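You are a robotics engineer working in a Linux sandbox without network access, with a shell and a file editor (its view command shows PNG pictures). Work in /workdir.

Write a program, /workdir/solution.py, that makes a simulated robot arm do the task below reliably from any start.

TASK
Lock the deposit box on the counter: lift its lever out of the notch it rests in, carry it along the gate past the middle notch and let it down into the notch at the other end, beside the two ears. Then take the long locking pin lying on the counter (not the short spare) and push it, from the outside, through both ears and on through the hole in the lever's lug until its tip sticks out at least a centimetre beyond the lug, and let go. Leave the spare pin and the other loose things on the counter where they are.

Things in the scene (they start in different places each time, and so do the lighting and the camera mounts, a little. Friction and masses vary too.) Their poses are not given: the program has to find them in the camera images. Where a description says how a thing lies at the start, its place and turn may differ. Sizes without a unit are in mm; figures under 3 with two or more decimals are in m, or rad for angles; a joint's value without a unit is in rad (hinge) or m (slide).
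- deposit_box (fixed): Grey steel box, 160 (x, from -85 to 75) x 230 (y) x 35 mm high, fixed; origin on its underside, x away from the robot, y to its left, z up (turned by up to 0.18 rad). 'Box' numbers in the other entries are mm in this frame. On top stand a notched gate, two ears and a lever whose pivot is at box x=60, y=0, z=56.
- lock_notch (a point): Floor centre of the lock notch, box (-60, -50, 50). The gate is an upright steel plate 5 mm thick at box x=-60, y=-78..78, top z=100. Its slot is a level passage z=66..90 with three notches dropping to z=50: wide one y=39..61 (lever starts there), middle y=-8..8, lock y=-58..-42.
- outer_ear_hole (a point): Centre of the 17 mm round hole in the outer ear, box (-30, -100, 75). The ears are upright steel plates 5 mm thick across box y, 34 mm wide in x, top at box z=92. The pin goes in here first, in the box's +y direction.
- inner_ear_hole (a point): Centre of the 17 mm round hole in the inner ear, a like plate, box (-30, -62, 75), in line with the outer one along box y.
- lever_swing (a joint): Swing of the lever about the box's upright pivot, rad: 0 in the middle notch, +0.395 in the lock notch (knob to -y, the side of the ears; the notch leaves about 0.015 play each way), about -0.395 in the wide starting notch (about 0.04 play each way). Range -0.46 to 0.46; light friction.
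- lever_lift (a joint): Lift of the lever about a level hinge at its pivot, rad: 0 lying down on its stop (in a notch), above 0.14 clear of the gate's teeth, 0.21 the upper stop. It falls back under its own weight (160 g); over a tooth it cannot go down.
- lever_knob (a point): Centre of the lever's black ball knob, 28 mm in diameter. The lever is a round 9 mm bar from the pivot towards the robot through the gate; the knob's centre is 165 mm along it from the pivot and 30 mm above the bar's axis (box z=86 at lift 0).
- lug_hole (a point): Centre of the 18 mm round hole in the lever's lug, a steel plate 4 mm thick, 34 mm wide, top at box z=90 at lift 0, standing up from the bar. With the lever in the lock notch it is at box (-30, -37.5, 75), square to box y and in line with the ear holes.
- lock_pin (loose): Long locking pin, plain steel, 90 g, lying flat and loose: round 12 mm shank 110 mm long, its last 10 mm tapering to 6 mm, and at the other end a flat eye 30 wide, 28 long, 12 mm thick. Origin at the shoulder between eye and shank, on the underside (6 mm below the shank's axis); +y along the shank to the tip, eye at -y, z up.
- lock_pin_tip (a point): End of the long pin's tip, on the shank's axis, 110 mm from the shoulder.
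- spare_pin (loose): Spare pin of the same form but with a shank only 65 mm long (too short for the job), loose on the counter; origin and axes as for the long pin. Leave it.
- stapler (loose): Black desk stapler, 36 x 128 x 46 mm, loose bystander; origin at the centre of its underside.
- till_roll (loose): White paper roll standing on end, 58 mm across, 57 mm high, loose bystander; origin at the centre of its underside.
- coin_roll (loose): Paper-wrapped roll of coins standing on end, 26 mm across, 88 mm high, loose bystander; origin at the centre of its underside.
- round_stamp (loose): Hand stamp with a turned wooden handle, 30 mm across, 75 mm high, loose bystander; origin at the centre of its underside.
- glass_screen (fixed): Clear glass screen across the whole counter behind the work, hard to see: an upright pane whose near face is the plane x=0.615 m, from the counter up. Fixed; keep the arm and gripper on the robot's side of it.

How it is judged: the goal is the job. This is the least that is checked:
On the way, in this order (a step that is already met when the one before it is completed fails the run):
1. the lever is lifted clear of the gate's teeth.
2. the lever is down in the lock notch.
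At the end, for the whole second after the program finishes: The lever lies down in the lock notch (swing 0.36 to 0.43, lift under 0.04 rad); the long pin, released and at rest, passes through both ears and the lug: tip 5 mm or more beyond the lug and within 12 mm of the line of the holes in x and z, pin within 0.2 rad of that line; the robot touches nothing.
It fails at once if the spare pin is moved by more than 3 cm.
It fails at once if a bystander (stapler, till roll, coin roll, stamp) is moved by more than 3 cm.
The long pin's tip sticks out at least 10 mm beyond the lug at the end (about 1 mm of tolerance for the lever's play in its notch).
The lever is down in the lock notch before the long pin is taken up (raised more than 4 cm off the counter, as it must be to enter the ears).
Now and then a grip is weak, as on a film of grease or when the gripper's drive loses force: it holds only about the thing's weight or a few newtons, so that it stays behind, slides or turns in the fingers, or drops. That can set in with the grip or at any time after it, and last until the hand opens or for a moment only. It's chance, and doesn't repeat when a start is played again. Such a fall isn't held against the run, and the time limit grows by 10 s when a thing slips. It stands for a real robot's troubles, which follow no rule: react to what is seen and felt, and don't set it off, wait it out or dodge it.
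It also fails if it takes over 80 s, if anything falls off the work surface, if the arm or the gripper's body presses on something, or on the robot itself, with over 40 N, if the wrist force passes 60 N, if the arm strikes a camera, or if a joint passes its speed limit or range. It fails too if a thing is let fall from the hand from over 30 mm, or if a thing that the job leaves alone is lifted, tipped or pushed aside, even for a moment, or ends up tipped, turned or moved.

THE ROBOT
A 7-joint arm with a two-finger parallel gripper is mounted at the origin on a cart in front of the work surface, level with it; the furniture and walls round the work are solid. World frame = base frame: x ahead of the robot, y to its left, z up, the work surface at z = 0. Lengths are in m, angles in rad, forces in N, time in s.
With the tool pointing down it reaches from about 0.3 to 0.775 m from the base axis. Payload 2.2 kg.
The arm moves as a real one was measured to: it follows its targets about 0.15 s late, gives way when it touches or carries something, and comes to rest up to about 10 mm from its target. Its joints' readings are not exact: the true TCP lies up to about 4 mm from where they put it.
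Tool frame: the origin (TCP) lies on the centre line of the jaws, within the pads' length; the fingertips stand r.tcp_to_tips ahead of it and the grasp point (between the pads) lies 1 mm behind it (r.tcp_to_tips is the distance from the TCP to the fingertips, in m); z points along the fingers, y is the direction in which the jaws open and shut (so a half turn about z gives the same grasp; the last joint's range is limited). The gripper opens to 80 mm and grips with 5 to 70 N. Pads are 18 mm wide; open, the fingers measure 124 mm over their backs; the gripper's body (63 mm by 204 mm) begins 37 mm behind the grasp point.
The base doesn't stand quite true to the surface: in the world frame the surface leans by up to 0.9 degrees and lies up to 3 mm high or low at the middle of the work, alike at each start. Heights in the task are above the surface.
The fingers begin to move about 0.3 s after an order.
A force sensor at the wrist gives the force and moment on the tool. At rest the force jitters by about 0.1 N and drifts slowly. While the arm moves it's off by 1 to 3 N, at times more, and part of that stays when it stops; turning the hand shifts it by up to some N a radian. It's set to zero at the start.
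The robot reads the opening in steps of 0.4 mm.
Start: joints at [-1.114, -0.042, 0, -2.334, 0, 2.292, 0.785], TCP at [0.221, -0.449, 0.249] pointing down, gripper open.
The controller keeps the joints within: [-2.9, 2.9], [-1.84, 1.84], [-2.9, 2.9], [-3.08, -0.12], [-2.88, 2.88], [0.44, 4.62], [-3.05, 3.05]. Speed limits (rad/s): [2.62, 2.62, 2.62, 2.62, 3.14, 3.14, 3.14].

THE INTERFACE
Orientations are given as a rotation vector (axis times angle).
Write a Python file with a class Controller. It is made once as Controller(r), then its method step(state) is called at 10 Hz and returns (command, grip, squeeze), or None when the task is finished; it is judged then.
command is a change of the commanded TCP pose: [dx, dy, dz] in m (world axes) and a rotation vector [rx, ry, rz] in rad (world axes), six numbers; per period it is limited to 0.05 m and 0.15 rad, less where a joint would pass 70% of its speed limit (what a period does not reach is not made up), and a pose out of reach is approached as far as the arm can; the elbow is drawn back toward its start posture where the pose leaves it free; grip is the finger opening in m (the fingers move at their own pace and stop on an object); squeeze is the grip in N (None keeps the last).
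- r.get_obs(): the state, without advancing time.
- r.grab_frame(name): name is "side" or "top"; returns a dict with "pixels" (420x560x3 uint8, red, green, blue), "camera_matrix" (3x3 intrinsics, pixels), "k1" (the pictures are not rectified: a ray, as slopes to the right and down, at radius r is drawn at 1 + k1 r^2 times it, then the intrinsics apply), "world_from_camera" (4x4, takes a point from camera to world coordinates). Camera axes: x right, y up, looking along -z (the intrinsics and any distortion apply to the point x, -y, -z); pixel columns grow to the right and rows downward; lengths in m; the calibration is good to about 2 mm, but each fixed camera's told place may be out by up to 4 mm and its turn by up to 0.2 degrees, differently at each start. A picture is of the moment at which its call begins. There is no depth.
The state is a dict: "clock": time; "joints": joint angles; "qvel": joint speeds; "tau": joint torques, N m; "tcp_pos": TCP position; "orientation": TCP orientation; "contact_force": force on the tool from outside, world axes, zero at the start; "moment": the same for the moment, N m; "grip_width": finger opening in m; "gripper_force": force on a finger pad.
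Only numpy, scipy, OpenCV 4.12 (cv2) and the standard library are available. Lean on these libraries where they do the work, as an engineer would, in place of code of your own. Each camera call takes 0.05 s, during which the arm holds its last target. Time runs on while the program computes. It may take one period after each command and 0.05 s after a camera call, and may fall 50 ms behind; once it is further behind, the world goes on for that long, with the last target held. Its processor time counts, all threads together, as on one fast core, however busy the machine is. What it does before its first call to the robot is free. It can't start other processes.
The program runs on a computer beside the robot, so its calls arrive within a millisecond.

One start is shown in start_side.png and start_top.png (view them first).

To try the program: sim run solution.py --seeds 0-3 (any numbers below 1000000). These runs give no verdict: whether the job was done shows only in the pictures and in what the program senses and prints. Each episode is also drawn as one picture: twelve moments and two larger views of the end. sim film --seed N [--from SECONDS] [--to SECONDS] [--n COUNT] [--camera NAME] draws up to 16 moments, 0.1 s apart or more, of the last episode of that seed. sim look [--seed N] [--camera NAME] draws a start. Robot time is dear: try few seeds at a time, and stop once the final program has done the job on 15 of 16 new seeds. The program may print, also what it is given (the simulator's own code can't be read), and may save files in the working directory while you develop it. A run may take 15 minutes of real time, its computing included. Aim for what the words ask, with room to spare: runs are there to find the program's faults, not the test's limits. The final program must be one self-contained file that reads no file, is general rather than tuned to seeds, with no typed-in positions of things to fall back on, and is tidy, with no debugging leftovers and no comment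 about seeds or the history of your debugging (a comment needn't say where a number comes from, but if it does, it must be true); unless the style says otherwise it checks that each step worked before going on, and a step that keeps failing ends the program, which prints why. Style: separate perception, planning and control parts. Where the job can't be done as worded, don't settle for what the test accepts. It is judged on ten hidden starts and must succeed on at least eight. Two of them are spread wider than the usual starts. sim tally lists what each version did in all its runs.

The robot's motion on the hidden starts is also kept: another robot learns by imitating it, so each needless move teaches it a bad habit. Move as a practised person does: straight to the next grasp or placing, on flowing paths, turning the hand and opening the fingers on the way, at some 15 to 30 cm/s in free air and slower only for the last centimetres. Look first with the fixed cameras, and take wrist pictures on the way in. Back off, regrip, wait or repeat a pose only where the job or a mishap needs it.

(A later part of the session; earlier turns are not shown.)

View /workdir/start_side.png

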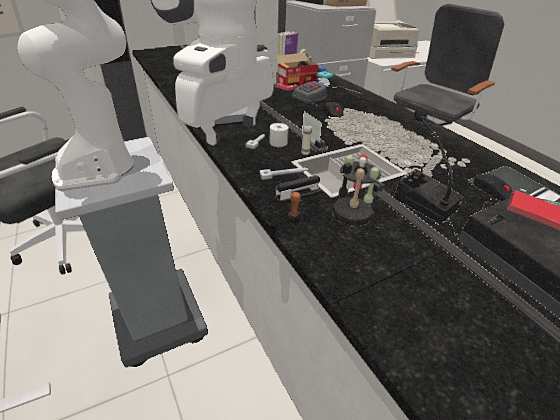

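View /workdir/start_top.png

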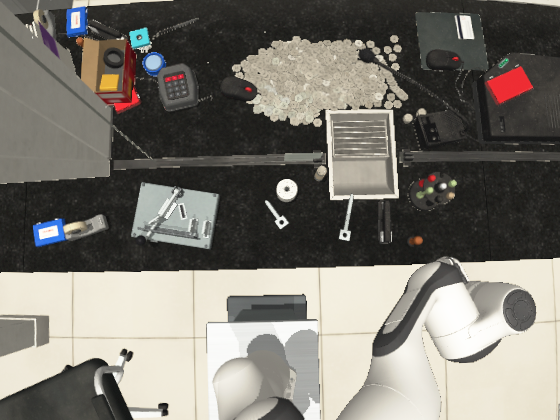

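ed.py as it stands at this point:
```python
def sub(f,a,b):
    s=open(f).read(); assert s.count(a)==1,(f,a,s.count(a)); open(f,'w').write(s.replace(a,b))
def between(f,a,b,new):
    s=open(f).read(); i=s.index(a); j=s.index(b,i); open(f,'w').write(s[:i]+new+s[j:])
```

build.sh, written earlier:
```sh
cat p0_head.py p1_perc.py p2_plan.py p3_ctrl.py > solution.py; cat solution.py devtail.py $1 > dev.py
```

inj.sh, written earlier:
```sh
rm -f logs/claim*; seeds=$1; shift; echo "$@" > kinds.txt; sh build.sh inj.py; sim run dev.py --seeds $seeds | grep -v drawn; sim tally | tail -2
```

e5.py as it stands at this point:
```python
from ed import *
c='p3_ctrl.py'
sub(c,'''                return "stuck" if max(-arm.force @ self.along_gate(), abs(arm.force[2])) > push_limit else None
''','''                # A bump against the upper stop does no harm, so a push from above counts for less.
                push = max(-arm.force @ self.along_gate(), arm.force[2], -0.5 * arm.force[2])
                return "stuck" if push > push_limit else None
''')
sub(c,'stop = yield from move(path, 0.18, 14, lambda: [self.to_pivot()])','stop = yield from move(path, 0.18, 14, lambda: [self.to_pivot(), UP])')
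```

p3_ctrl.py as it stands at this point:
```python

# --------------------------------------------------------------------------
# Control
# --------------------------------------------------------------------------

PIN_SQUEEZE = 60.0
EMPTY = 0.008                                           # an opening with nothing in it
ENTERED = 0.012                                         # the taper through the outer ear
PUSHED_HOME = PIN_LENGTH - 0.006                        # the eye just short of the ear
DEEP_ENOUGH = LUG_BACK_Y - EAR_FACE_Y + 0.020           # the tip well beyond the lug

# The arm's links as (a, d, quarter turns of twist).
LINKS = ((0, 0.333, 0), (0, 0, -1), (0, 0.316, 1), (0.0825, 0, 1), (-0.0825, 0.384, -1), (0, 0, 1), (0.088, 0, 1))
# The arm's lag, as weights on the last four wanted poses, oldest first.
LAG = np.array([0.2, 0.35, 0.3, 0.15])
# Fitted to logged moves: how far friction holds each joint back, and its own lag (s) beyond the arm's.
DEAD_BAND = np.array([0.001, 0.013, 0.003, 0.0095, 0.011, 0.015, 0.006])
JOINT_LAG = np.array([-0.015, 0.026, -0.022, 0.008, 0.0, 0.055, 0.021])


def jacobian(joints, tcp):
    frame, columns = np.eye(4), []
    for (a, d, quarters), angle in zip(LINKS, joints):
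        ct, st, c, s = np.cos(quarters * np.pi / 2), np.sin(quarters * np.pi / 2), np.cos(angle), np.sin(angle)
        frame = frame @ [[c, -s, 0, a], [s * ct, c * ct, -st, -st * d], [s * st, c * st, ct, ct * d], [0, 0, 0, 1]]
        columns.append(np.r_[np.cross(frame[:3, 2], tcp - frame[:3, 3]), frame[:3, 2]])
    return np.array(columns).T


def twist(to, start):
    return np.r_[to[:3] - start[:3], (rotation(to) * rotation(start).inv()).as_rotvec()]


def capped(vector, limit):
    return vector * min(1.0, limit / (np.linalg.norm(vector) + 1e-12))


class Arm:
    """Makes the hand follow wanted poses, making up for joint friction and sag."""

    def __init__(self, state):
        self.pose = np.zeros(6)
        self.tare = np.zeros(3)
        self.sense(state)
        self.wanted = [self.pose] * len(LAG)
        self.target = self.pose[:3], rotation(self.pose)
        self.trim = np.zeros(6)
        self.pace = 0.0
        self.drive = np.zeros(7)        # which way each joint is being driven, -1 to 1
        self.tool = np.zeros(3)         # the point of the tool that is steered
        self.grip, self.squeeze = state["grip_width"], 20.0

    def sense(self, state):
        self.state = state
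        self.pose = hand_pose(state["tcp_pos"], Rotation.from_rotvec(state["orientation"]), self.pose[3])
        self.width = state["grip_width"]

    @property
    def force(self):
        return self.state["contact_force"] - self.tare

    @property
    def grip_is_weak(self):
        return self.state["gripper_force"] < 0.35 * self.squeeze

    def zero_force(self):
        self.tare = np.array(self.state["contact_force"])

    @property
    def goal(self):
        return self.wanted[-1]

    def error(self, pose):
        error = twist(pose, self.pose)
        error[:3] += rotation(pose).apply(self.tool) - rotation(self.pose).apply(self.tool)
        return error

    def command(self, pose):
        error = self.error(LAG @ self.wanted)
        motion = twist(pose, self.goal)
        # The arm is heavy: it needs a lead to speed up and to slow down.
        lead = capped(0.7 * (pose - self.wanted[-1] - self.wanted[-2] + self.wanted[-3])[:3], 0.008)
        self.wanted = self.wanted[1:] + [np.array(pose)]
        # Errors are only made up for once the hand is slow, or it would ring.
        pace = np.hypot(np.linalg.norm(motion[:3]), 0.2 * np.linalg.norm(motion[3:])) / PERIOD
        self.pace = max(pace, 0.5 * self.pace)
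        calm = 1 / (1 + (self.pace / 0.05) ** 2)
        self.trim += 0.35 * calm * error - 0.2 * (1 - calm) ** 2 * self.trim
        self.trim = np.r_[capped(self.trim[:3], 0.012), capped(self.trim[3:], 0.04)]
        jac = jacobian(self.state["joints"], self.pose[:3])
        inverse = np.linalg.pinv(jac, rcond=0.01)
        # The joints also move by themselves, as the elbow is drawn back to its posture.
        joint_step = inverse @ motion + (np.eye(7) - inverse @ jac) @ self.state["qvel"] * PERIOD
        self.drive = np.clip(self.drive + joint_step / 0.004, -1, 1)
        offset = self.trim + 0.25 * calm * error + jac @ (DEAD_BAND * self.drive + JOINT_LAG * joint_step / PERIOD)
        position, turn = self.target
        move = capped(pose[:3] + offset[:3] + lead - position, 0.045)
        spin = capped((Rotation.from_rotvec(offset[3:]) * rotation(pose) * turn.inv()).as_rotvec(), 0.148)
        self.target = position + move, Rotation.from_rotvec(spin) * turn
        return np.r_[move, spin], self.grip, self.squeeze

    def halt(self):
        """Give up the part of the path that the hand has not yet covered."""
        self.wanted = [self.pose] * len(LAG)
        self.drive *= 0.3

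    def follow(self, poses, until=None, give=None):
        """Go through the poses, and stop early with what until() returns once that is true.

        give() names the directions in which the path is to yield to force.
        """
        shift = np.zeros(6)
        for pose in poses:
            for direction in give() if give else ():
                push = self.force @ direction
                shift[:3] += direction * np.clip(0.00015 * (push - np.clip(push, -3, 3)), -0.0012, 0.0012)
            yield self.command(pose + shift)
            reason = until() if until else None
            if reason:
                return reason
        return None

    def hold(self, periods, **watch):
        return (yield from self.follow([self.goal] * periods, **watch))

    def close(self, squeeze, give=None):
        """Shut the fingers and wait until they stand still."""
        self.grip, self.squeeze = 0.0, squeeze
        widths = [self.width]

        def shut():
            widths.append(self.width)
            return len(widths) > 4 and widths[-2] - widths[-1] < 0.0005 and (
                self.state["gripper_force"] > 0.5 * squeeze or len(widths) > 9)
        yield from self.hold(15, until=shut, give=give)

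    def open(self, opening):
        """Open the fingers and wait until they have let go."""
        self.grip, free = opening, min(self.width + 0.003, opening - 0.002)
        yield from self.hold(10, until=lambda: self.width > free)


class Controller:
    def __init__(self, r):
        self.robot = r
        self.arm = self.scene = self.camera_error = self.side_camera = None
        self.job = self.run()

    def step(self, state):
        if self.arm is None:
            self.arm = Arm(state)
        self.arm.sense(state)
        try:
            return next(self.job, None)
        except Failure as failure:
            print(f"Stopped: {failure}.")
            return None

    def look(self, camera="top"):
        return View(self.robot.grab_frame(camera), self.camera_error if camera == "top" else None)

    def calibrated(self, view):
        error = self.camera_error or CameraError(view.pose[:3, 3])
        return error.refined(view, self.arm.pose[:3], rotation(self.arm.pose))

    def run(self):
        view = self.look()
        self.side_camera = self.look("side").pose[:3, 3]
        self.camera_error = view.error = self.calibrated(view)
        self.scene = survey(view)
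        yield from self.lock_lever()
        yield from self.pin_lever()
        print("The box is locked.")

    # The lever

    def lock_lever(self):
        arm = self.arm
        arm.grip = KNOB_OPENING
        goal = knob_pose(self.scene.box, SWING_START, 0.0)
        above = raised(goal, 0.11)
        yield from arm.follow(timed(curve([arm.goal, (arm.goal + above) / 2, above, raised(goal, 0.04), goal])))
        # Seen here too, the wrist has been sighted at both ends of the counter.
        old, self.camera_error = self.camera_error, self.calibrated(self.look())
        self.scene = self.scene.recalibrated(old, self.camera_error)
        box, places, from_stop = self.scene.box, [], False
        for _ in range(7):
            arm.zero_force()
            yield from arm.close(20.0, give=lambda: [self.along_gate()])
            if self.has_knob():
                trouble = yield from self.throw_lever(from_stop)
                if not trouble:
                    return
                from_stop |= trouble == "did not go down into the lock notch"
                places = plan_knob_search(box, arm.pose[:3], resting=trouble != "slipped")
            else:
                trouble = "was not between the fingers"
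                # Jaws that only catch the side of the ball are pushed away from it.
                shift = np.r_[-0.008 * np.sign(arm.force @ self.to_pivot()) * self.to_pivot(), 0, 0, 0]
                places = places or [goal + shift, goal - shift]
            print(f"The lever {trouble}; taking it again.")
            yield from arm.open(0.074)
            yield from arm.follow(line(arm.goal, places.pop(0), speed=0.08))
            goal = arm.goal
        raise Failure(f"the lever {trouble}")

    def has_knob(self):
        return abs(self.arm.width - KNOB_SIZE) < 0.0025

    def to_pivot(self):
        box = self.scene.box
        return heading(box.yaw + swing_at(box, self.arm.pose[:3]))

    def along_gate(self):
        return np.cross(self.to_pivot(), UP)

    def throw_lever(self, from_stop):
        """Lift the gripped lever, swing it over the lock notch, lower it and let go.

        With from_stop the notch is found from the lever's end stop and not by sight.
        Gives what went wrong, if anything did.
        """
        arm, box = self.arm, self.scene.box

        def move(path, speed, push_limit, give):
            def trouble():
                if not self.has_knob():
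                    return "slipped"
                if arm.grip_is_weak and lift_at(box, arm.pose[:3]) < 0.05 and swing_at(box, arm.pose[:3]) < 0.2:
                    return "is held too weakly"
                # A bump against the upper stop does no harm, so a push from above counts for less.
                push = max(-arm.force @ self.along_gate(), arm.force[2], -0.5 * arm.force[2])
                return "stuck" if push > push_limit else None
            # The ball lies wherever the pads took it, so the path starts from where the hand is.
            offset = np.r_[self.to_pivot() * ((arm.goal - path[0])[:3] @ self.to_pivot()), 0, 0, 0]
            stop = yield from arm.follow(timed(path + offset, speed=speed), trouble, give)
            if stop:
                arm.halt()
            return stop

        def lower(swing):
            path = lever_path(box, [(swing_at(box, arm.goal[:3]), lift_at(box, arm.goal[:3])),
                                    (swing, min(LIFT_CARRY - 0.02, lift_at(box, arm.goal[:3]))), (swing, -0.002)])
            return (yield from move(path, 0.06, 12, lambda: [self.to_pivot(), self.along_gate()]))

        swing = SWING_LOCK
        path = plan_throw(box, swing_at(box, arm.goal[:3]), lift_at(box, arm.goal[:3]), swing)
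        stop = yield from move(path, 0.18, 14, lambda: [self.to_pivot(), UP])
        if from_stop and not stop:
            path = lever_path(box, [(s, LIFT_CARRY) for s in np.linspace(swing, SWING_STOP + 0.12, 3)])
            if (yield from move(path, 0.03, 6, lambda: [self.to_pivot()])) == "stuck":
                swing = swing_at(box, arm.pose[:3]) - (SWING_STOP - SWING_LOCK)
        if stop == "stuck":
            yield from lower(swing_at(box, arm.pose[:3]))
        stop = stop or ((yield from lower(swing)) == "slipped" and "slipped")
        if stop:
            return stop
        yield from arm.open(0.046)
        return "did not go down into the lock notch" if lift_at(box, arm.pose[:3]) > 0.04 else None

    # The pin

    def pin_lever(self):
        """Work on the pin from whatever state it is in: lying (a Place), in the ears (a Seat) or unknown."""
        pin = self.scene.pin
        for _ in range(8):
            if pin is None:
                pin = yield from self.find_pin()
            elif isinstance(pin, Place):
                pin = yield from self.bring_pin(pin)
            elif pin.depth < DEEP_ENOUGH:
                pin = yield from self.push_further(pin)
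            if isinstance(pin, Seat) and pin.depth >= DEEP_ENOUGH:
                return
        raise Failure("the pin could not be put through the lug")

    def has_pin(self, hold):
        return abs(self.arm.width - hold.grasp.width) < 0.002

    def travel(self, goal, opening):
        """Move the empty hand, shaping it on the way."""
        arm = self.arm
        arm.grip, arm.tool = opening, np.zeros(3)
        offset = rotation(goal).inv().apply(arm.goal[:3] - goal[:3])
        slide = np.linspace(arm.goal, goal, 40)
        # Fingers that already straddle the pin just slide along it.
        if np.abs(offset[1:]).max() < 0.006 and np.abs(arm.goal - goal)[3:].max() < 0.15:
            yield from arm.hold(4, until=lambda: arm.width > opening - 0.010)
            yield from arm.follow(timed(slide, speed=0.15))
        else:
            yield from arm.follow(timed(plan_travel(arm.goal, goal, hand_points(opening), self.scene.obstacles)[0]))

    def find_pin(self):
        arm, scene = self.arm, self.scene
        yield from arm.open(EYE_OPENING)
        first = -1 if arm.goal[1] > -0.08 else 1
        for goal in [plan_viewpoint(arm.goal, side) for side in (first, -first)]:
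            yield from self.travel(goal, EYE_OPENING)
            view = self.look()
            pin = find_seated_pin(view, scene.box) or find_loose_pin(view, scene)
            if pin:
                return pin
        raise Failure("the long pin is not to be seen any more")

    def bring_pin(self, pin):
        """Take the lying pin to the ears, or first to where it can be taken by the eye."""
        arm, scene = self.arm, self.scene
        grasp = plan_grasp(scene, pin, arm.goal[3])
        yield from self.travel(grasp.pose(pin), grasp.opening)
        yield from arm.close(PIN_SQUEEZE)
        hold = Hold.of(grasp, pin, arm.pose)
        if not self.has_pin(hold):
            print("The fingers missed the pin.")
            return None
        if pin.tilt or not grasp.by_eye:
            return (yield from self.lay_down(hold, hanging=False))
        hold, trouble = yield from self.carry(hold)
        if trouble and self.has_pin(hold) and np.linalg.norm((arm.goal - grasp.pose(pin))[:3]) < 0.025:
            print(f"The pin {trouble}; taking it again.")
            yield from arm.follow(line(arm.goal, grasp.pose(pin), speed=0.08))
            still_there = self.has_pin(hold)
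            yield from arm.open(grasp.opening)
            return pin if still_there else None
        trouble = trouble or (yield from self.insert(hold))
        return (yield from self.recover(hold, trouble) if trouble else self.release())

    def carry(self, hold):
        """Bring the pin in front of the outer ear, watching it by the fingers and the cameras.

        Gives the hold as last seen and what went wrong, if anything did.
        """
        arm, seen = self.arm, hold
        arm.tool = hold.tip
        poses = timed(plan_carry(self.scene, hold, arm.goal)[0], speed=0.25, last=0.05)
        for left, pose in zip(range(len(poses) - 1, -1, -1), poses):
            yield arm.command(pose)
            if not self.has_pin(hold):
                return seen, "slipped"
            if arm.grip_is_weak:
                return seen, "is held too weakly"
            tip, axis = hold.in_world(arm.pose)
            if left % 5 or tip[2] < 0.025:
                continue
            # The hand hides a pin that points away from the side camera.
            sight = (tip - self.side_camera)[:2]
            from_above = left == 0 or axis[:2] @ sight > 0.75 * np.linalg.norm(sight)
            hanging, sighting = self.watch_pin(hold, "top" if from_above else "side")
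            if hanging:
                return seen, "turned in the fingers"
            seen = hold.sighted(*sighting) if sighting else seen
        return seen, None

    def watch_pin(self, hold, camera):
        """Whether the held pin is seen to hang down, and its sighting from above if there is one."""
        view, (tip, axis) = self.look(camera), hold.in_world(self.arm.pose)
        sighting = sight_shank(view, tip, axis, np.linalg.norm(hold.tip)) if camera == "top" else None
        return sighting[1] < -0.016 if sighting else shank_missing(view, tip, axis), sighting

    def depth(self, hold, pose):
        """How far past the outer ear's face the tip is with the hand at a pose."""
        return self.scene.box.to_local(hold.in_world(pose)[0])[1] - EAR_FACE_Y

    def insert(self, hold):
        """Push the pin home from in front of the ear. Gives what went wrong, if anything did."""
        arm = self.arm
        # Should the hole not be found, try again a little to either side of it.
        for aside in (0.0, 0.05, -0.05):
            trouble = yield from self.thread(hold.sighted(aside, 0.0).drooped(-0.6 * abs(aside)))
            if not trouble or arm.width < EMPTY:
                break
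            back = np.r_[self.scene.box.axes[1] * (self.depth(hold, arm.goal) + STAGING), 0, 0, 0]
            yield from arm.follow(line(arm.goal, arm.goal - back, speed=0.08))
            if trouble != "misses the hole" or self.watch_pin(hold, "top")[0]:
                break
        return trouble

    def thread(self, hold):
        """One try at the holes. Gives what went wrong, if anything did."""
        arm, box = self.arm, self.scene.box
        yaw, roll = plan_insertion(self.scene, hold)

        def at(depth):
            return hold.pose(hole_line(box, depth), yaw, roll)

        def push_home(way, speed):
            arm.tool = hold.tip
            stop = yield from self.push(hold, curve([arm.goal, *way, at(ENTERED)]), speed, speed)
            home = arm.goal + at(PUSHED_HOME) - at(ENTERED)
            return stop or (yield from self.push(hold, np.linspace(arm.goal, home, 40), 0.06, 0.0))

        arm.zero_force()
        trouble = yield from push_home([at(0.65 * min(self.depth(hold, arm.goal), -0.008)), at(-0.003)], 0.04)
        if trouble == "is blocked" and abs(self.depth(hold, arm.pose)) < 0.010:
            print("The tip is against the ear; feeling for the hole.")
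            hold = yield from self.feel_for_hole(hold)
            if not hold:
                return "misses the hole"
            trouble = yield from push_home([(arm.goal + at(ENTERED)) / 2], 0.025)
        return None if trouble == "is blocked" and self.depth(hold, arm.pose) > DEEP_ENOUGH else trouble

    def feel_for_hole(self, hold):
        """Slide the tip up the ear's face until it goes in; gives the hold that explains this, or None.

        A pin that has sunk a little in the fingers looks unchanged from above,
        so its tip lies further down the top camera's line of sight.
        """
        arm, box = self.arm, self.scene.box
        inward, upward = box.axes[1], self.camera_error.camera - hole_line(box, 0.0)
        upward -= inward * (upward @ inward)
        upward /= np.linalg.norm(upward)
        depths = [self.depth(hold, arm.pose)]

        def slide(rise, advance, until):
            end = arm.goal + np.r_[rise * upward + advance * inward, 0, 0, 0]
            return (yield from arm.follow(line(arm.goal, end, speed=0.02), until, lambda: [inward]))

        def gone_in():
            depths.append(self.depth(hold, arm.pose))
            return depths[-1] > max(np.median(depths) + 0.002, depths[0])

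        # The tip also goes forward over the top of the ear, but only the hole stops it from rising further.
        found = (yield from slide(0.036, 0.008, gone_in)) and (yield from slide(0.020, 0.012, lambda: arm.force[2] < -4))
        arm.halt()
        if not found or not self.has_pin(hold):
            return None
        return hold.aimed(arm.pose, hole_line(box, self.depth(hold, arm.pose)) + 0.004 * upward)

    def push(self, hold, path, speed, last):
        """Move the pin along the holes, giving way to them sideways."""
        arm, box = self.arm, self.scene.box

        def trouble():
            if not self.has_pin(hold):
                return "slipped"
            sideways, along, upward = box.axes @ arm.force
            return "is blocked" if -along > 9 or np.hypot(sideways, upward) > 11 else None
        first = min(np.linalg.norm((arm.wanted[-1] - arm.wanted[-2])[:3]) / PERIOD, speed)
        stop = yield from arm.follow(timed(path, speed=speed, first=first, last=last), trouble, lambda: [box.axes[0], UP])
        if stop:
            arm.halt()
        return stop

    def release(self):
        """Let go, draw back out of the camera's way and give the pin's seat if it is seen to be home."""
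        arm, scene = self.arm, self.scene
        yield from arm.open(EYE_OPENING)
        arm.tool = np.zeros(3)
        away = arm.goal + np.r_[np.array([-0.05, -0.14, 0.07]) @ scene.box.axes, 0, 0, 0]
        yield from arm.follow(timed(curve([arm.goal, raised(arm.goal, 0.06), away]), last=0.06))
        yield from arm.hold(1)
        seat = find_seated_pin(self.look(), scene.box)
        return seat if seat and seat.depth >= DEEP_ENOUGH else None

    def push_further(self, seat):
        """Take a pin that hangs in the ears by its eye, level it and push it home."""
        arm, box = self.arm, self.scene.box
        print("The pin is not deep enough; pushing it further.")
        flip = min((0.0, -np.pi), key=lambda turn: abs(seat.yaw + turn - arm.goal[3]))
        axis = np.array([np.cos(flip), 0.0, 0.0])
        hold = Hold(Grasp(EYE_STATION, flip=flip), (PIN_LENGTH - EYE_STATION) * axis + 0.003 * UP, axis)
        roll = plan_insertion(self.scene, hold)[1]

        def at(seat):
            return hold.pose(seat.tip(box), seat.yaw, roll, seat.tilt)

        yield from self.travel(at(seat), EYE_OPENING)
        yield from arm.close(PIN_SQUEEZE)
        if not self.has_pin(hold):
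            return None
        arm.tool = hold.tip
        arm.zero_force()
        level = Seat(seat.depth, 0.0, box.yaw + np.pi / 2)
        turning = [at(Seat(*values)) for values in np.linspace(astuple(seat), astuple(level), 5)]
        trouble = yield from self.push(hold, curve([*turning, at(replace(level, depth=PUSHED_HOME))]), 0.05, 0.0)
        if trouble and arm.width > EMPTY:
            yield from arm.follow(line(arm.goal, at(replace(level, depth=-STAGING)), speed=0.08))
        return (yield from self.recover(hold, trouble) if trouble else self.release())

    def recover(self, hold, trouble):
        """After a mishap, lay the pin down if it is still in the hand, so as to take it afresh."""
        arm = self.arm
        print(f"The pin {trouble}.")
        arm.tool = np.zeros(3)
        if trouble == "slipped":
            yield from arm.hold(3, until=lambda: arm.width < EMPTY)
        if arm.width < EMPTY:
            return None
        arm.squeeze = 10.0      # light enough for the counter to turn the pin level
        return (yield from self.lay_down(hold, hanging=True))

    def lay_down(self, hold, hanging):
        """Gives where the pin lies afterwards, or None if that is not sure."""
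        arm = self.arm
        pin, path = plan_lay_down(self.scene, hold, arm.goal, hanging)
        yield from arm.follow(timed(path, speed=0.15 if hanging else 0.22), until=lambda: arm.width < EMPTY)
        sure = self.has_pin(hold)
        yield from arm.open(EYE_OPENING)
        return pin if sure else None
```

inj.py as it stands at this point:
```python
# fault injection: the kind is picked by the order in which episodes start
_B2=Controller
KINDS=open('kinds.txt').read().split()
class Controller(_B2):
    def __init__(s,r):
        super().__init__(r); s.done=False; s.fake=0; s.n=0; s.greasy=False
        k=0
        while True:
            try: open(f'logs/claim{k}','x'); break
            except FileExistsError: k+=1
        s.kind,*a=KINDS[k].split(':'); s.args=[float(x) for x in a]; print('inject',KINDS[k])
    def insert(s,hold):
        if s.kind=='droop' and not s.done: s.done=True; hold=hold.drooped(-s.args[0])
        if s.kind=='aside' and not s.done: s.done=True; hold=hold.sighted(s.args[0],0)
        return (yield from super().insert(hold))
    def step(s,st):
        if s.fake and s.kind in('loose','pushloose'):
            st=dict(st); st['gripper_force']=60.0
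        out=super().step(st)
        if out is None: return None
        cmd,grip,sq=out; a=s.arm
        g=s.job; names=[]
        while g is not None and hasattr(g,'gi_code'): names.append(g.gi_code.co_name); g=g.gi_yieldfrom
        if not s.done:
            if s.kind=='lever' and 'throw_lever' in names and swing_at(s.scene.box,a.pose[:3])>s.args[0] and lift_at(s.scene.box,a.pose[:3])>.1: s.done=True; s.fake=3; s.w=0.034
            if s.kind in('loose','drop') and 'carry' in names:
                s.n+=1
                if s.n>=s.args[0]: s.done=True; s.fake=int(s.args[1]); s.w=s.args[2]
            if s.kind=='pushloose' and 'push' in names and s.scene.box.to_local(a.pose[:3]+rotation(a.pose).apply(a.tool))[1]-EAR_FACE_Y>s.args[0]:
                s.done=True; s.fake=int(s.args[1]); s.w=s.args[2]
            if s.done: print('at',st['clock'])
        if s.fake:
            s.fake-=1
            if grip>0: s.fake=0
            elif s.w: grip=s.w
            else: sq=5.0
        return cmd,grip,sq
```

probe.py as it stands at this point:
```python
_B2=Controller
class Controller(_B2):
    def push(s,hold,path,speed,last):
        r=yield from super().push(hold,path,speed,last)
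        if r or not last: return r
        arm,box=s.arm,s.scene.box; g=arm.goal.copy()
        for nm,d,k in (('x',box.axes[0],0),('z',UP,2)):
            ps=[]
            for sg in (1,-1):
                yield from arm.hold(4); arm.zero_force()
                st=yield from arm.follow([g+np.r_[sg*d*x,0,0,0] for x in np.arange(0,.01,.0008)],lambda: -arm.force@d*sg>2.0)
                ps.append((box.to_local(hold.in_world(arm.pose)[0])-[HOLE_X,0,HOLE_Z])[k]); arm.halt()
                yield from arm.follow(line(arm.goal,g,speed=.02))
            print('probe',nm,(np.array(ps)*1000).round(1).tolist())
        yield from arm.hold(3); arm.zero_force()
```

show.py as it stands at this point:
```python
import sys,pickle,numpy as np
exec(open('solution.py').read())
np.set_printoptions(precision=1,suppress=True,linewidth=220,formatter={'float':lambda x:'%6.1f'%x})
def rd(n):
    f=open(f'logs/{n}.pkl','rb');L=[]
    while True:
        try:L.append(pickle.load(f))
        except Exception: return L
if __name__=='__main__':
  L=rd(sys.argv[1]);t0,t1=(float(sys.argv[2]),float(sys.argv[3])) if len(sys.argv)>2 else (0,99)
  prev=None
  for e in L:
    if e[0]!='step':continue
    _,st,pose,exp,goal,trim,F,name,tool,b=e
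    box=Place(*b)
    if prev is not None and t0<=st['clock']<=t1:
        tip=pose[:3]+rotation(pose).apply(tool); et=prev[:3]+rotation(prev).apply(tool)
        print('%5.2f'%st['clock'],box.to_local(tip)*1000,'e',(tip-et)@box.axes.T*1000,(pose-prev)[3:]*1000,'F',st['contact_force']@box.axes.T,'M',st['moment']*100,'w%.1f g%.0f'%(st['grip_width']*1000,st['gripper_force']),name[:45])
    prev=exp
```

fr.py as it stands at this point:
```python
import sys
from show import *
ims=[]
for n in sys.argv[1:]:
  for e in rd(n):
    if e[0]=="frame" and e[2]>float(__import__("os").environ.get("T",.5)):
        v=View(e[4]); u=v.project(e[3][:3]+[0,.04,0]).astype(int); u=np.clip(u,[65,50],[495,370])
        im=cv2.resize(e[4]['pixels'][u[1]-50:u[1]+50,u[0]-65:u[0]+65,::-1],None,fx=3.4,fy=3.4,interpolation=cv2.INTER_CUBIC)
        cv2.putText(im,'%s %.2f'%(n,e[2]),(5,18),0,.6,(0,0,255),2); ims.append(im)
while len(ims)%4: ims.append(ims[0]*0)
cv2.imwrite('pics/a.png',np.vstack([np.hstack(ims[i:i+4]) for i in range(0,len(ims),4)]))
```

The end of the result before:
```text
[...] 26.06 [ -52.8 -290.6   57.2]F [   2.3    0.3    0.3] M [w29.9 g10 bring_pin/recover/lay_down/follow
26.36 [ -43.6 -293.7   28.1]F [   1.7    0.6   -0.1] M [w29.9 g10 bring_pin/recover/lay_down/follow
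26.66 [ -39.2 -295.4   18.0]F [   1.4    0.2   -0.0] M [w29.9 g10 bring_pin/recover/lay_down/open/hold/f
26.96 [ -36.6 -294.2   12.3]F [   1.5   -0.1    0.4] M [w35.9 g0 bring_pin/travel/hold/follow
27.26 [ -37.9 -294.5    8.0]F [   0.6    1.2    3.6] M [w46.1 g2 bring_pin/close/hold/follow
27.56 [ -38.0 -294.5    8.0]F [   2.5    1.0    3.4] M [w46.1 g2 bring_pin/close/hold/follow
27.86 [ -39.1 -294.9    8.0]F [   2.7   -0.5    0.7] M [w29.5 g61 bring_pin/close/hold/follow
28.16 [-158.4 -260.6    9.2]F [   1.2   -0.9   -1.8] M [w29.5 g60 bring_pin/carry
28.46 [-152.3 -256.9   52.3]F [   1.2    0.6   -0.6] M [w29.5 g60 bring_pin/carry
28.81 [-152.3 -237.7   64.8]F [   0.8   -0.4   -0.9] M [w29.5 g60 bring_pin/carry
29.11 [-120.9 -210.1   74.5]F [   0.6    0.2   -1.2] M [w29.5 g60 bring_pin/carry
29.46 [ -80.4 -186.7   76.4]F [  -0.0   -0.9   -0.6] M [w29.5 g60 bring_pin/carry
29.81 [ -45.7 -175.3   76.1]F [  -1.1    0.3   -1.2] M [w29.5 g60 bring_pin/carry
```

```bash
cd /workdir; cat > e6.py <<'E'
from ed import *
c='p3_ctrl.py'
sub(c,'''"""Let go, draw back out of the camera's way and give the pin's seat if it is seen to be home."""''','''"""Let go, draw back out of the camera's way and give the pin's seat if it is clear to see."""''')
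sub(c,'''        return seat if seat and seat.depth >= DEEP_ENOUGH else None''','''        return seat if seat and seat.depth > LUG_BACK_Y - EAR_FACE_Y else None''')
sub('inj.py','''    def step(s,st):''','''    def push(s,hold,path,speed,last):
        if s.kind=='short' and not s.done and last==0:
            s.done=True; path=path[:int(40*(s.args[0]-ENTERED)/(PUSHED_HOME-ENTERED))]
        return (yield from super().push(hold,path,speed,last))
    def step(s,st):''')
sub('inj.py',"if s.fake and s.kind in('loose','pushloose'):","if s.fake and s.kind in('loose','pushloose') and s.w<.032:")
E
python3 e6.py; sh inj.sh 9,13,2,14 short:0.078 short:0.05 pushloose:-0.012:6:0.04 pushloose:0.012:6:0.04
```

```text
seed 9: ran (36.32 s, 1.02 s of it while the program computed)
  peaks (forces smoothed over 0.04 s; joint_speed as a share of its limit): {'wrist_N': 13.65, 'joint_speed': 0.68}
  printed:
    log 38
    inject short:0.05
    The box is locked.
seed 13: ran (26.47 s, 0.82 s of it while the program computed)
  peaks (forces smoothed over 0.04 s; joint_speed as a share of its limit): {'wrist_N': 11.96, 'joint_speed': 0.37}
  printed:
    log 37
    inject short:0.078
    The pin is held too weakly; taking it again.
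    The pin is not deep enough; pushing it further.
    The box is locked.
seed 2: ran (35.47 s, 1.12 s of it while the program computed)
  peaks (forces smoothed over 0.04 s; joint_speed as a share of its limit): {'wrist_N': 12.38, 'joint_speed': 0.48}
  printed:
    log 39
    inject pushloose:-0.012:6:0.04
    at 16.1667
    The pin slipped.
    The box is locked.
seed 14: ran (32.24 s, 1.19 s of it while the program computed)
  peaks (forces smoothed over 0.04 s; joint_speed as a share of its limit): {'wrist_N': 12.59, 'joint_speed': 0.38}
  printed:
    log 40
    inject pushloose:0.012:6:0.04
    at 16.85
    The pin slipped.
    The box is locked.
4 run
version 16, dev.py: 4 runs, on seeds 2,9,13-14; peak wrist force 14 N, highest fall 38 mm, largest shift of a thing to be left alone 0 mm
The program as it stands hasn't run.
```

```bash
cd /workdir; cat > ph.py <<'E'
import sys
exec(open('show.py').read().split("if __name__")[0])
for n in sys.argv[1:]:
    last=None; out=[]
    for e in rd(n):
        if e[0]=='step':
            nm='/'.join(x for x in e[7].split('/') if x not in('follow','hold','insert','push','push_home','move','bring_pin'))
            if nm!=last: out.append('%.1f %s'%(e[1]['clock'],nm)); last=nm
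    print(n,' | '.join(out[5:]))
E
python3 ph.py 37 38 39 40; cat > strip.py <<'E'
import sys
exec(open('show.py').read().split("if __name__")[0])
ims=[]
for n in sys.argv[1:]:
    L=rd(n); err=None;k=0;last=''
    for e in L:
        if e[0]=='frame' and e[1]=='top':
            v=View(e[4],err)
            if k<2: err=(err or CameraError(v.pose[:3,3])).refined(v,e[3][:3],rotation(e[3])); k+=1
            elif 'release' in last or 'find_pin' in last:
                box=Place(*b)
                d,x=np.meshgrid(np.arange(-.2,.125,.0007),np.arange(-.06,.06,.0007))
                im=v.sample(box.to_world(np.stack([HOLE_X+x,EAR_FACE_Y+d,HOLE_Z+0*x],-1))).astype(np.uint8)
                cv2.putText(im,'%s %.1f'%(n,e[2]),(2,15),0,.5,255,1); ims.append(im)
        elif e[0]=='step': b=e[-1]; last=e[7]
while len(ims)%3: ims.append(ims[0]*0)
cv2.imwrite('pics/a.png',np.vstack([np.hstack(ims[i:i+3]) for i in range(0,len(ims),3)]))
E
python3 strip.py 29 30 31 32 33 34 35 36 37 38 39 40
```

View /workdir/pics/a.png

```text
37 8.5 travel | 11.4 close | 12.1 carry | 12.2  | 12.4 open | 12.8 travel | 13.0 close | 13.7 carry | 15.8 thread | 18.4 release/open | 18.8 release | 20.1 push_further/travel | 21.7 push_further/close | 22.4 push_further | 23.4 push_further/release/open | 23.8 push_further/release | 25.1 
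38 8.5 travel | 11.5 close | 12.2 carry | 15.2 thread | 17.0 release/open | 17.4 release | 18.7 find_pin/open | 18.9 find_pin/travel | 21.1 travel | 23.5 close | 24.2 lay_down | 25.9 lay_down/open | 26.3 travel | 27.8 close | 28.5 carry | 30.3 thread | 33.3 release/open | 33.7 release | 35.0 
39 8.7 travel | 11.8 close | 12.5 carry | 15.4 thread | 16.6  | 17.3 recover | 17.5 find_pin/open | 18.0 find_pin/travel | 20.3 travel | 23.1 close | 23.8 lay_down | 25.3 lay_down/open | 25.7 travel | 27.2 close | 27.9 carry | 29.5 thread | 32.4 release/open | 32.8 release | 34.1 
40 8.7 travel | 11.7 close | 12.4 carry | 15.4 thread | 17.2  | 18.4 recover | 18.4 find_pin/open | 18.9 find_pin/travel | 21.1 travel | 23.9 close | 24.6 carry | 26.2 thread | 29.2 release/open | 29.6 release | 30.9
```

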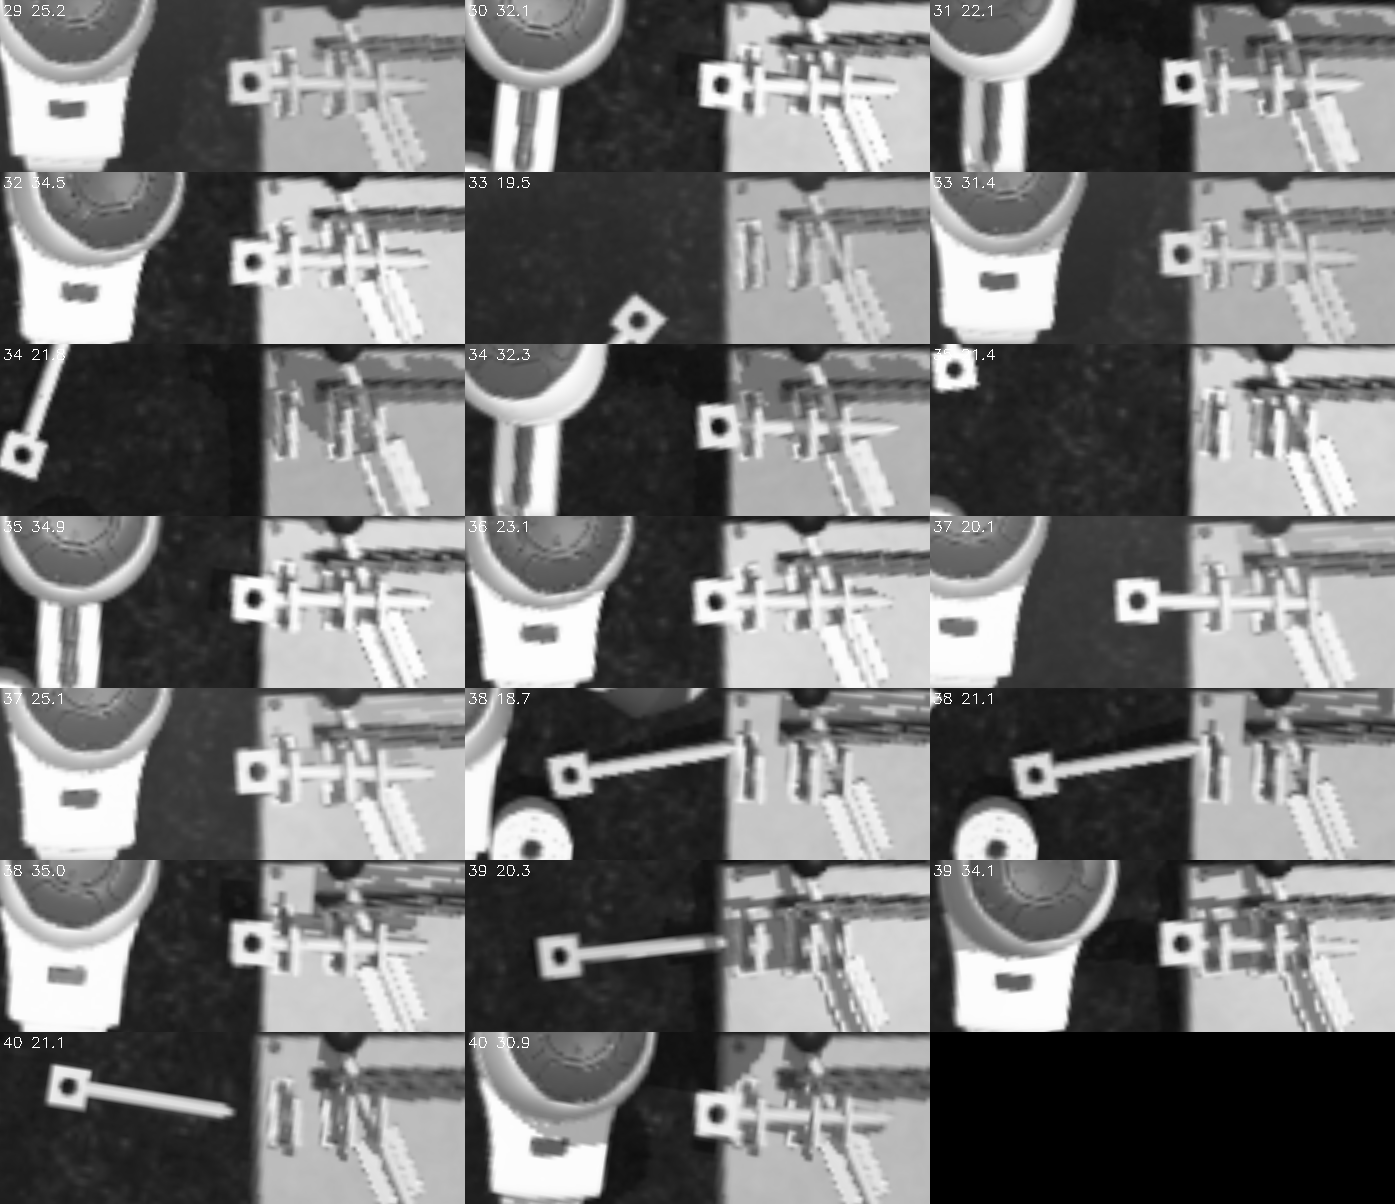

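```bash
cd /workdir; sh build.sh; python3 -m pyflakes solution.py 2>&1 | head; awk 'length>120{print FILENAME": "FNR": "length}' p?_*.py | grep -v old; python3 - <<'E'
import ast,re
s=open('/workdir/solution.py').read(); t=ast.parse(s)
names=set()
for n in ast.walk(t):
    if isinstance(n,(ast.FunctionDef,ast.ClassDef)): names.add(n.name)
    if isinstance(n,ast.Name) and isinstance(n.ctx,ast.Store): names.add(n.id)
    if isinstance(n,ast.alias): names.add(n.asname or n.name)
print([n for n in names if len(re.findall(r'\b'+n+r'\b',s))<2])
for f in ast.walk(t):
    if isinstance(f,ast.FunctionDef):
        st={n.id for n in ast.walk(f) if isinstance(n,ast.Name) and isinstance(n.ctx,ast.Store)}|{a.arg for a in f.args.args}
        ld={n.id for n in ast.walk(f) if isinstance(n,ast.Name) and isinstance(n.ctx,ast.Load)}
        if st-ld-{'_','self'}: print(f.name,st-ld)
E
rm p3_old.py; sed -n '/^class Controller/,$p' solution.py
```

```text
p1_perc.py: 77: 121
p1_perc.py: 377: 123
p2_plan.py: 163: 122
p2_plan.py: 191: 123
p2_plan.py: 273: 122
p3_ctrl.py: 422: 121
p3_ctrl.py: 438: 122
['Controller']
class Controller:
    def __init__(self, r):
        self.robot = r
        self.arm = self.scene = self.camera_error = self.side_camera = None
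        self.job = self.run()

    def step(self, state):
        if self.arm is None:
            self.arm = Arm(state)
        self.arm.sense(state)
        try:
            return next(self.job, None)
        except Failure as failure:
            print(f"Stopped: {failure}.")
            return None

    def look(self, camera="top"):
        return View(self.robot.grab_frame(camera), self.camera_error if camera == "top" else None)

    def calibrated(self, view):
        error = self.camera_error or CameraError(view.pose[:3, 3])
        return error.refined(view, self.arm.pose[:3], rotation(self.arm.pose))

    def run(self):
        view = self.look()
        self.side_camera = self.look("side").pose[:3, 3]
        self.camera_error = view.error = self.calibrated(view)
        self.scene = survey(view)
        yield from self.lock_lever()
        yield from self.pin_lever()
        print("The box is locked.")

    # The lever

    def lock_lever(self):
        arm = self.arm
        arm.grip = KNOB_OPENING
        goal = knob_pose(self.scene.box, SWING_START, 0.0)
        above = raised(goal, 0.11)
        yield from arm.follow(timed(curve([arm.goal, (arm.goal + above) / 2, above, raised(goal, 0.04), goal])))
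        # Seen here too, the wrist has been sighted at both ends of the counter.
        old, self.camera_error = self.camera_error, self.calibrated(self.look())
        self.scene = self.scene.recalibrated(old, self.camera_error)
        box, places, from_stop = self.scene.box, [], False
        for _ in range(7):
            arm.zero_force()
            yield from arm.close(20.0, give=lambda: [self.along_gate()])
            if self.has_knob():
                trouble = yield from self.throw_lever(from_stop)
                if not trouble:
                    return
                from_stop |= trouble == "did not go down into the lock notch"
                places = plan_knob_search(box, arm.pose[:3], resting=trouble != "slipped")
            else:
                trouble = "was not between the fingers"
                # Jaws that only catch the side of the ball are pushed away from it.
                shift = np.r_[-0.008 * np.sign(arm.force @ self.to_pivot()) * self.to_pivot(), 0, 0, 0]
                places = places or [goal + shift, goal - shift]
            print(f"The lever {trouble}; taking it again.")
            yield from arm.open(0.074)
            yield from arm.follow(line(arm.goal, places.pop(0), speed=0.08))
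            goal = arm.goal
        raise Failure(f"the lever {trouble}")

    def has_knob(self):
        return abs(self.arm.width - KNOB_SIZE) < 0.0025

    def to_pivot(self):
        box = self.scene.box
        return heading(box.yaw + swing_at(box, self.arm.pose[:3]))

    def along_gate(self):
        return np.cross(self.to_pivot(), UP)

    def throw_lever(self, from_stop):
        """Lift the gripped lever, swing it over the lock notch, lower it and let go.

        With from_stop the notch is found from the lever's end stop and not by sight.
        Gives what went wrong, if anything did.
        """
        arm, box = self.arm, self.scene.box

        def move(path, speed, push_limit, give):
            def trouble():
                if not self.has_knob():
                    return "slipped"
                if arm.grip_is_weak and lift_at(box, arm.pose[:3]) < 0.05 and swing_at(box, arm.pose[:3]) < 0.2:
                    return "is held too weakly"
                # A bump against the upper stop does no harm, so a push from above counts for less.
                push = max(-arm.force @ self.along_gate(), arm.force[2], -0.5 * arm.force[2])
                return "stuck" if push > push_limit else None
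            # The ball lies wherever the pads took it, so the path starts from where the hand is.
            offset = np.r_[self.to_pivot() * ((arm.goal - path[0])[:3] @ self.to_pivot()), 0, 0, 0]
            stop = yield from arm.follow(timed(path + offset, speed=speed), trouble, give)
            if stop:
                arm.halt()
            return stop

        def lower(swing):
            path = lever_path(box, [(swing_at(box, arm.goal[:3]), lift_at(box, arm.goal[:3])),
                                    (swing, min(LIFT_CARRY - 0.02, lift_at(box, arm.goal[:3]))), (swing, -0.002)])
            return (yield from move(path, 0.06, 12, lambda: [self.to_pivot(), self.along_gate()]))

        swing = SWING_LOCK
        path = plan_throw(box, swing_at(box, arm.goal[:3]), lift_at(box, arm.goal[:3]), swing)
        stop = yield from move(path, 0.18, 14, lambda: [self.to_pivot(), UP])
        if from_stop and not stop:
            path = lever_path(box, [(s, LIFT_CARRY) for s in np.linspace(swing, SWING_STOP + 0.12, 3)])
            if (yield from move(path, 0.03, 6, lambda: [self.to_pivot()])) == "stuck":
                swing = swing_at(box, arm.pose[:3]) - (SWING_STOP - SWING_LOCK)
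        if stop == "stuck":
            yield from lower(swing_at(box, arm.pose[:3]))
        stop = stop or ((yield from lower(swing)) == "slipped" and "slipped")
        if stop:
            return stop
        yield from arm.open(0.046)
        return "did not go down into the lock notch" if lift_at(box, arm.pose[:3]) > 0.04 else None

    # The pin

    def pin_lever(self):
        """Work on the pin from whatever state it is in: lying (a Place), in the ears (a Seat) or unknown."""
        pin = self.scene.pin
        for _ in range(8):
            if pin is None:
                pin = yield from self.find_pin()
            elif isinstance(pin, Place):
                pin = yield from self.bring_pin(pin)
            elif pin.depth < DEEP_ENOUGH:
                pin = yield from self.push_further(pin)
            if isinstance(pin, Seat) and pin.depth >= DEEP_ENOUGH:
                return
        raise Failure("the pin could not be put through the lug")

    def has_pin(self, hold):
        return abs(self.arm.width - hold.grasp.width) < 0.002

    def travel(self, goal, opening):
        """Move the empty hand, shaping it on the way."""
        arm = self.arm
        arm.grip, arm.tool = opening, np.zeros(3)
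        offset = rotation(goal).inv().apply(arm.goal[:3] - goal[:3])
        slide = np.linspace(arm.goal, goal, 40)
        # Fingers that already straddle the pin just slide along it.
        if np.abs(offset[1:]).max() < 0.006 and np.abs(arm.goal - goal)[3:].max() < 0.15:
            yield from arm.hold(4, until=lambda: arm.width > opening - 0.010)
            yield from arm.follow(timed(slide, speed=0.15))
        else:
            yield from arm.follow(timed(plan_travel(arm.goal, goal, hand_points(opening), self.scene.obstacles)[0]))

    def find_pin(self):
        arm, scene = self.arm, self.scene
        yield from arm.open(EYE_OPENING)
        first = -1 if arm.goal[1] > -0.08 else 1
        for goal in [plan_viewpoint(arm.goal, side) for side in (first, -first)]:
            yield from self.travel(goal, EYE_OPENING)
            view = self.look()
            pin = find_seated_pin(view, scene.box) or find_loose_pin(view, scene)
            if pin:
                return pin
        raise Failure("the long pin is not to be seen any more")

    def bring_pin(self, pin):
        """Take the lying pin to the ears, or first to where it can be taken by the eye."""
        arm, scene = self.arm, self.scene
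        grasp = plan_grasp(scene, pin, arm.goal[3])
        yield from self.travel(grasp.pose(pin), grasp.opening)
        yield from arm.close(PIN_SQUEEZE)
        hold = Hold.of(grasp, pin, arm.pose)
        if not self.has_pin(hold):
            print("The fingers missed the pin.")
            return None
        if pin.tilt or not grasp.by_eye:
            return (yield from self.lay_down(hold, hanging=False))
        hold, trouble = yield from self.carry(hold)
        if trouble and self.has_pin(hold) and np.linalg.norm((arm.goal - grasp.pose(pin))[:3]) < 0.025:
            print(f"The pin {trouble}; taking it again.")
            yield from arm.follow(line(arm.goal, grasp.pose(pin), speed=0.08))
            still_there = self.has_pin(hold)
            yield from arm.open(grasp.opening)
            return pin if still_there else None
        trouble = trouble or (yield from self.insert(hold))
        return (yield from self.recover(hold, trouble) if trouble else self.release())

    def carry(self, hold):
        """Bring the pin in front of the outer ear, watching it by the fingers and the cameras.

        Gives the hold as last seen and what went wrong, if anything did.
        """
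        arm, seen = self.arm, hold
        arm.tool = hold.tip
        poses = timed(plan_carry(self.scene, hold, arm.goal)[0], speed=0.25, last=0.05)
        for left, pose in zip(range(len(poses) - 1, -1, -1), poses):
            yield arm.command(pose)
            if not self.has_pin(hold):
                return seen, "slipped"
            if arm.grip_is_weak:
                return seen, "is held too weakly"
            tip, axis = hold.in_world(arm.pose)
            if left % 5 or tip[2] < 0.025:
                continue
            # The hand hides a pin that points away from the side camera.
            sight = (tip - self.side_camera)[:2]
            from_above = left == 0 or axis[:2] @ sight > 0.75 * np.linalg.norm(sight)
            hanging, sighting = self.watch_pin(hold, "top" if from_above else "side")
            if hanging:
                return seen, "turned in the fingers"
            seen = hold.sighted(*sighting) if sighting else seen
        return seen, None

    def watch_pin(self, hold, camera):
        """Whether the held pin is seen to hang down, and its sighting from above if there is one."""
        view, (tip, axis) = self.look(camera), hold.in_world(self.arm.pose)
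        sighting = sight_shank(view, tip, axis, np.linalg.norm(hold.tip)) if camera == "top" else None
        return sighting[1] < -0.016 if sighting else shank_missing(view, tip, axis), sighting

    def depth(self, hold, pose):
        """How far past the outer ear's face the tip is with the hand at a pose."""
        return self.scene.box.to_local(hold.in_world(pose)[0])[1] - EAR_FACE_Y

    def insert(self, hold):
        """Push the pin home from in front of the ear. Gives what went wrong, if anything did."""
        arm = self.arm
        # Should the hole not be found, try again a little to either side of it.
        for aside in (0.0, 0.05, -0.05):
            trouble = yield from self.thread(hold.sighted(aside, 0.0).drooped(-0.6 * abs(aside)))
            if not trouble or arm.width < EMPTY:
                break
            back = np.r_[self.scene.box.axes[1] * (self.depth(hold, arm.goal) + STAGING), 0, 0, 0]
            yield from arm.follow(line(arm.goal, arm.goal - back, speed=0.08))
            if trouble != "misses the hole" or self.watch_pin(hold, "top")[0]:
                break
        return trouble

    def thread(self, hold):
        """One try at the holes. Gives what went wrong, if anything did."""
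        arm, box = self.arm, self.scene.box
        yaw, roll = plan_insertion(self.scene, hold)

        def at(depth):
            return hold.pose(hole_line(box, depth), yaw, roll)

        def push_home(way, speed):
            arm.tool = hold.tip
            stop = yield from self.push(hold, curve([arm.goal, *way, at(ENTERED)]), speed, speed)
            home = arm.goal + at(PUSHED_HOME) - at(ENTERED)
            return stop or (yield from self.push(hold, np.linspace(arm.goal, home, 40), 0.06, 0.0))

        arm.zero_force()
        trouble = yield from push_home([at(0.65 * min(self.depth(hold, arm.goal), -0.008)), at(-0.003)], 0.04)
        if trouble == "is blocked" and abs(self.depth(hold, arm.pose)) < 0.010:
            print("The tip is against the ear; feeling for the hole.")
            hold = yield from self.feel_for_hole(hold)
            if not hold:
                return "misses the hole"
            trouble = yield from push_home([(arm.goal + at(ENTERED)) / 2], 0.025)
        return None if trouble == "is blocked" and self.depth(hold, arm.pose) > DEEP_ENOUGH else trouble

    def feel_for_hole(self, hold):
        """Slide the tip up the ear's face until it goes in; gives the hold that explains this, or None.

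        A pin that has sunk a little in the fingers looks unchanged from above,
        so its tip lies further down the top camera's line of sight.
        """
        arm, box = self.arm, self.scene.box
        inward, upward = box.axes[1], self.camera_error.camera - hole_line(box, 0.0)
        upward -= inward * (upward @ inward)
        upward /= np.linalg.norm(upward)
        depths = [self.depth(hold, arm.pose)]

        def slide(rise, advance, until):
            end = arm.goal + np.r_[rise * upward + advance * inward, 0, 0, 0]
            return (yield from arm.follow(line(arm.goal, end, speed=0.02), until, lambda: [inward]))

        def gone_in():
            depths.append(self.depth(hold, arm.pose))
            return depths[-1] > max(np.median(depths) + 0.002, depths[0])

        # The tip also goes forward over the top of the ear, but only the hole stops it from rising further.
        found = (yield from slide(0.036, 0.008, gone_in)) and (yield from slide(0.020, 0.012, lambda: arm.force[2] < -4))
        arm.halt()
        if not found or not self.has_pin(hold):
            return None
        return hold.aimed(arm.pose, hole_line(box, self.depth(hold, arm.pose)) + 0.004 * upward)

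    def push(self, hold, path, speed, last):
        """Move the pin along the holes, giving way to them sideways."""
        arm, box = self.arm, self.scene.box

        def trouble():
            if not self.has_pin(hold):
                return "slipped"
            sideways, along, upward = box.axes @ arm.force
            return "is blocked" if -along > 9 or np.hypot(sideways, upward) > 11 else None
        first = min(np.linalg.norm((arm.wanted[-1] - arm.wanted[-2])[:3]) / PERIOD, speed)
        stop = yield from arm.follow(timed(path, speed=speed, first=first, last=last), trouble, lambda: [box.axes[0], UP])
        if stop:
            arm.halt()
        return stop

    def release(self):
        """Let go, draw back out of the camera's way and give the pin's seat if it is clear to see."""
        arm, scene = self.arm, self.scene
        yield from arm.open(EYE_OPENING)
        arm.tool = np.zeros(3)
        away = arm.goal + np.r_[np.array([-0.05, -0.14, 0.07]) @ scene.box.axes, 0, 0, 0]
        yield from arm.follow(timed(curve([arm.goal, raised(arm.goal, 0.06), away]), last=0.06))
        yield from arm.hold(1)
        seat = find_seated_pin(self.look(), scene.box)
        return seat if seat and seat.depth > LUG_BACK_Y - EAR_FACE_Y else None

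    def push_further(self, seat):
        """Take a pin that hangs in the ears by its eye, level it and push it home."""
        arm, box = self.arm, self.scene.box
        print("The pin is not deep enough; pushing it further.")
        flip = min((0.0, -np.pi), key=lambda turn: abs(seat.yaw + turn - arm.goal[3]))
        axis = np.array([np.cos(flip), 0.0, 0.0])
        hold = Hold(Grasp(EYE_STATION, flip=flip), (PIN_LENGTH - EYE_STATION) * axis + 0.003 * UP, axis)
        roll = plan_insertion(self.scene, hold)[1]

        def at(seat):
            return hold.pose(seat.tip(box), seat.yaw, roll, seat.tilt)

        yield from self.travel(at(seat), EYE_OPENING)
        yield from arm.close(PIN_SQUEEZE)
        if not self.has_pin(hold):
            return None
        arm.tool = hold.tip
        arm.zero_force()
        level = Seat(seat.depth, 0.0, box.yaw + np.pi / 2)
        turning = [at(Seat(*values)) for values in np.linspace(astuple(seat), astuple(level), 5)]
        trouble = yield from self.push(hold, curve([*turning, at(replace(level, depth=PUSHED_HOME))]), 0.05, 0.0)
        if trouble and arm.width > EMPTY:
            yield from arm.follow(line(arm.goal, at(replace(level, depth=-STAGING)), speed=0.08))
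        return (yield from self.recover(hold, trouble) if trouble else self.release())

    def recover(self, hold, trouble):
        """After a mishap, lay the pin down if it is still in the hand, so as to take it afresh."""
        arm = self.arm
        print(f"The pin {trouble}.")
        arm.tool = np.zeros(3)
        if trouble == "slipped":
            yield from arm.hold(3, until=lambda: arm.width < EMPTY)
        if arm.width < EMPTY:
            return None
        arm.squeeze = 10.0      # light enough for the counter to turn the pin level
        return (yield from self.lay_down(hold, hanging=True))

    def lay_down(self, hold, hanging):
        """Gives where the pin lies afterwards, or None if that is not sure."""
        arm = self.arm
        pin, path = plan_lay_down(self.scene, hold, arm.goal, hanging)
        yield from arm.follow(timed(path, speed=0.15 if hanging else 0.22), until=lambda: arm.width < EMPTY)
        sure = self.has_pin(hold)
        yield from arm.open(EYE_OPENING)
        return pin if sure else None
```

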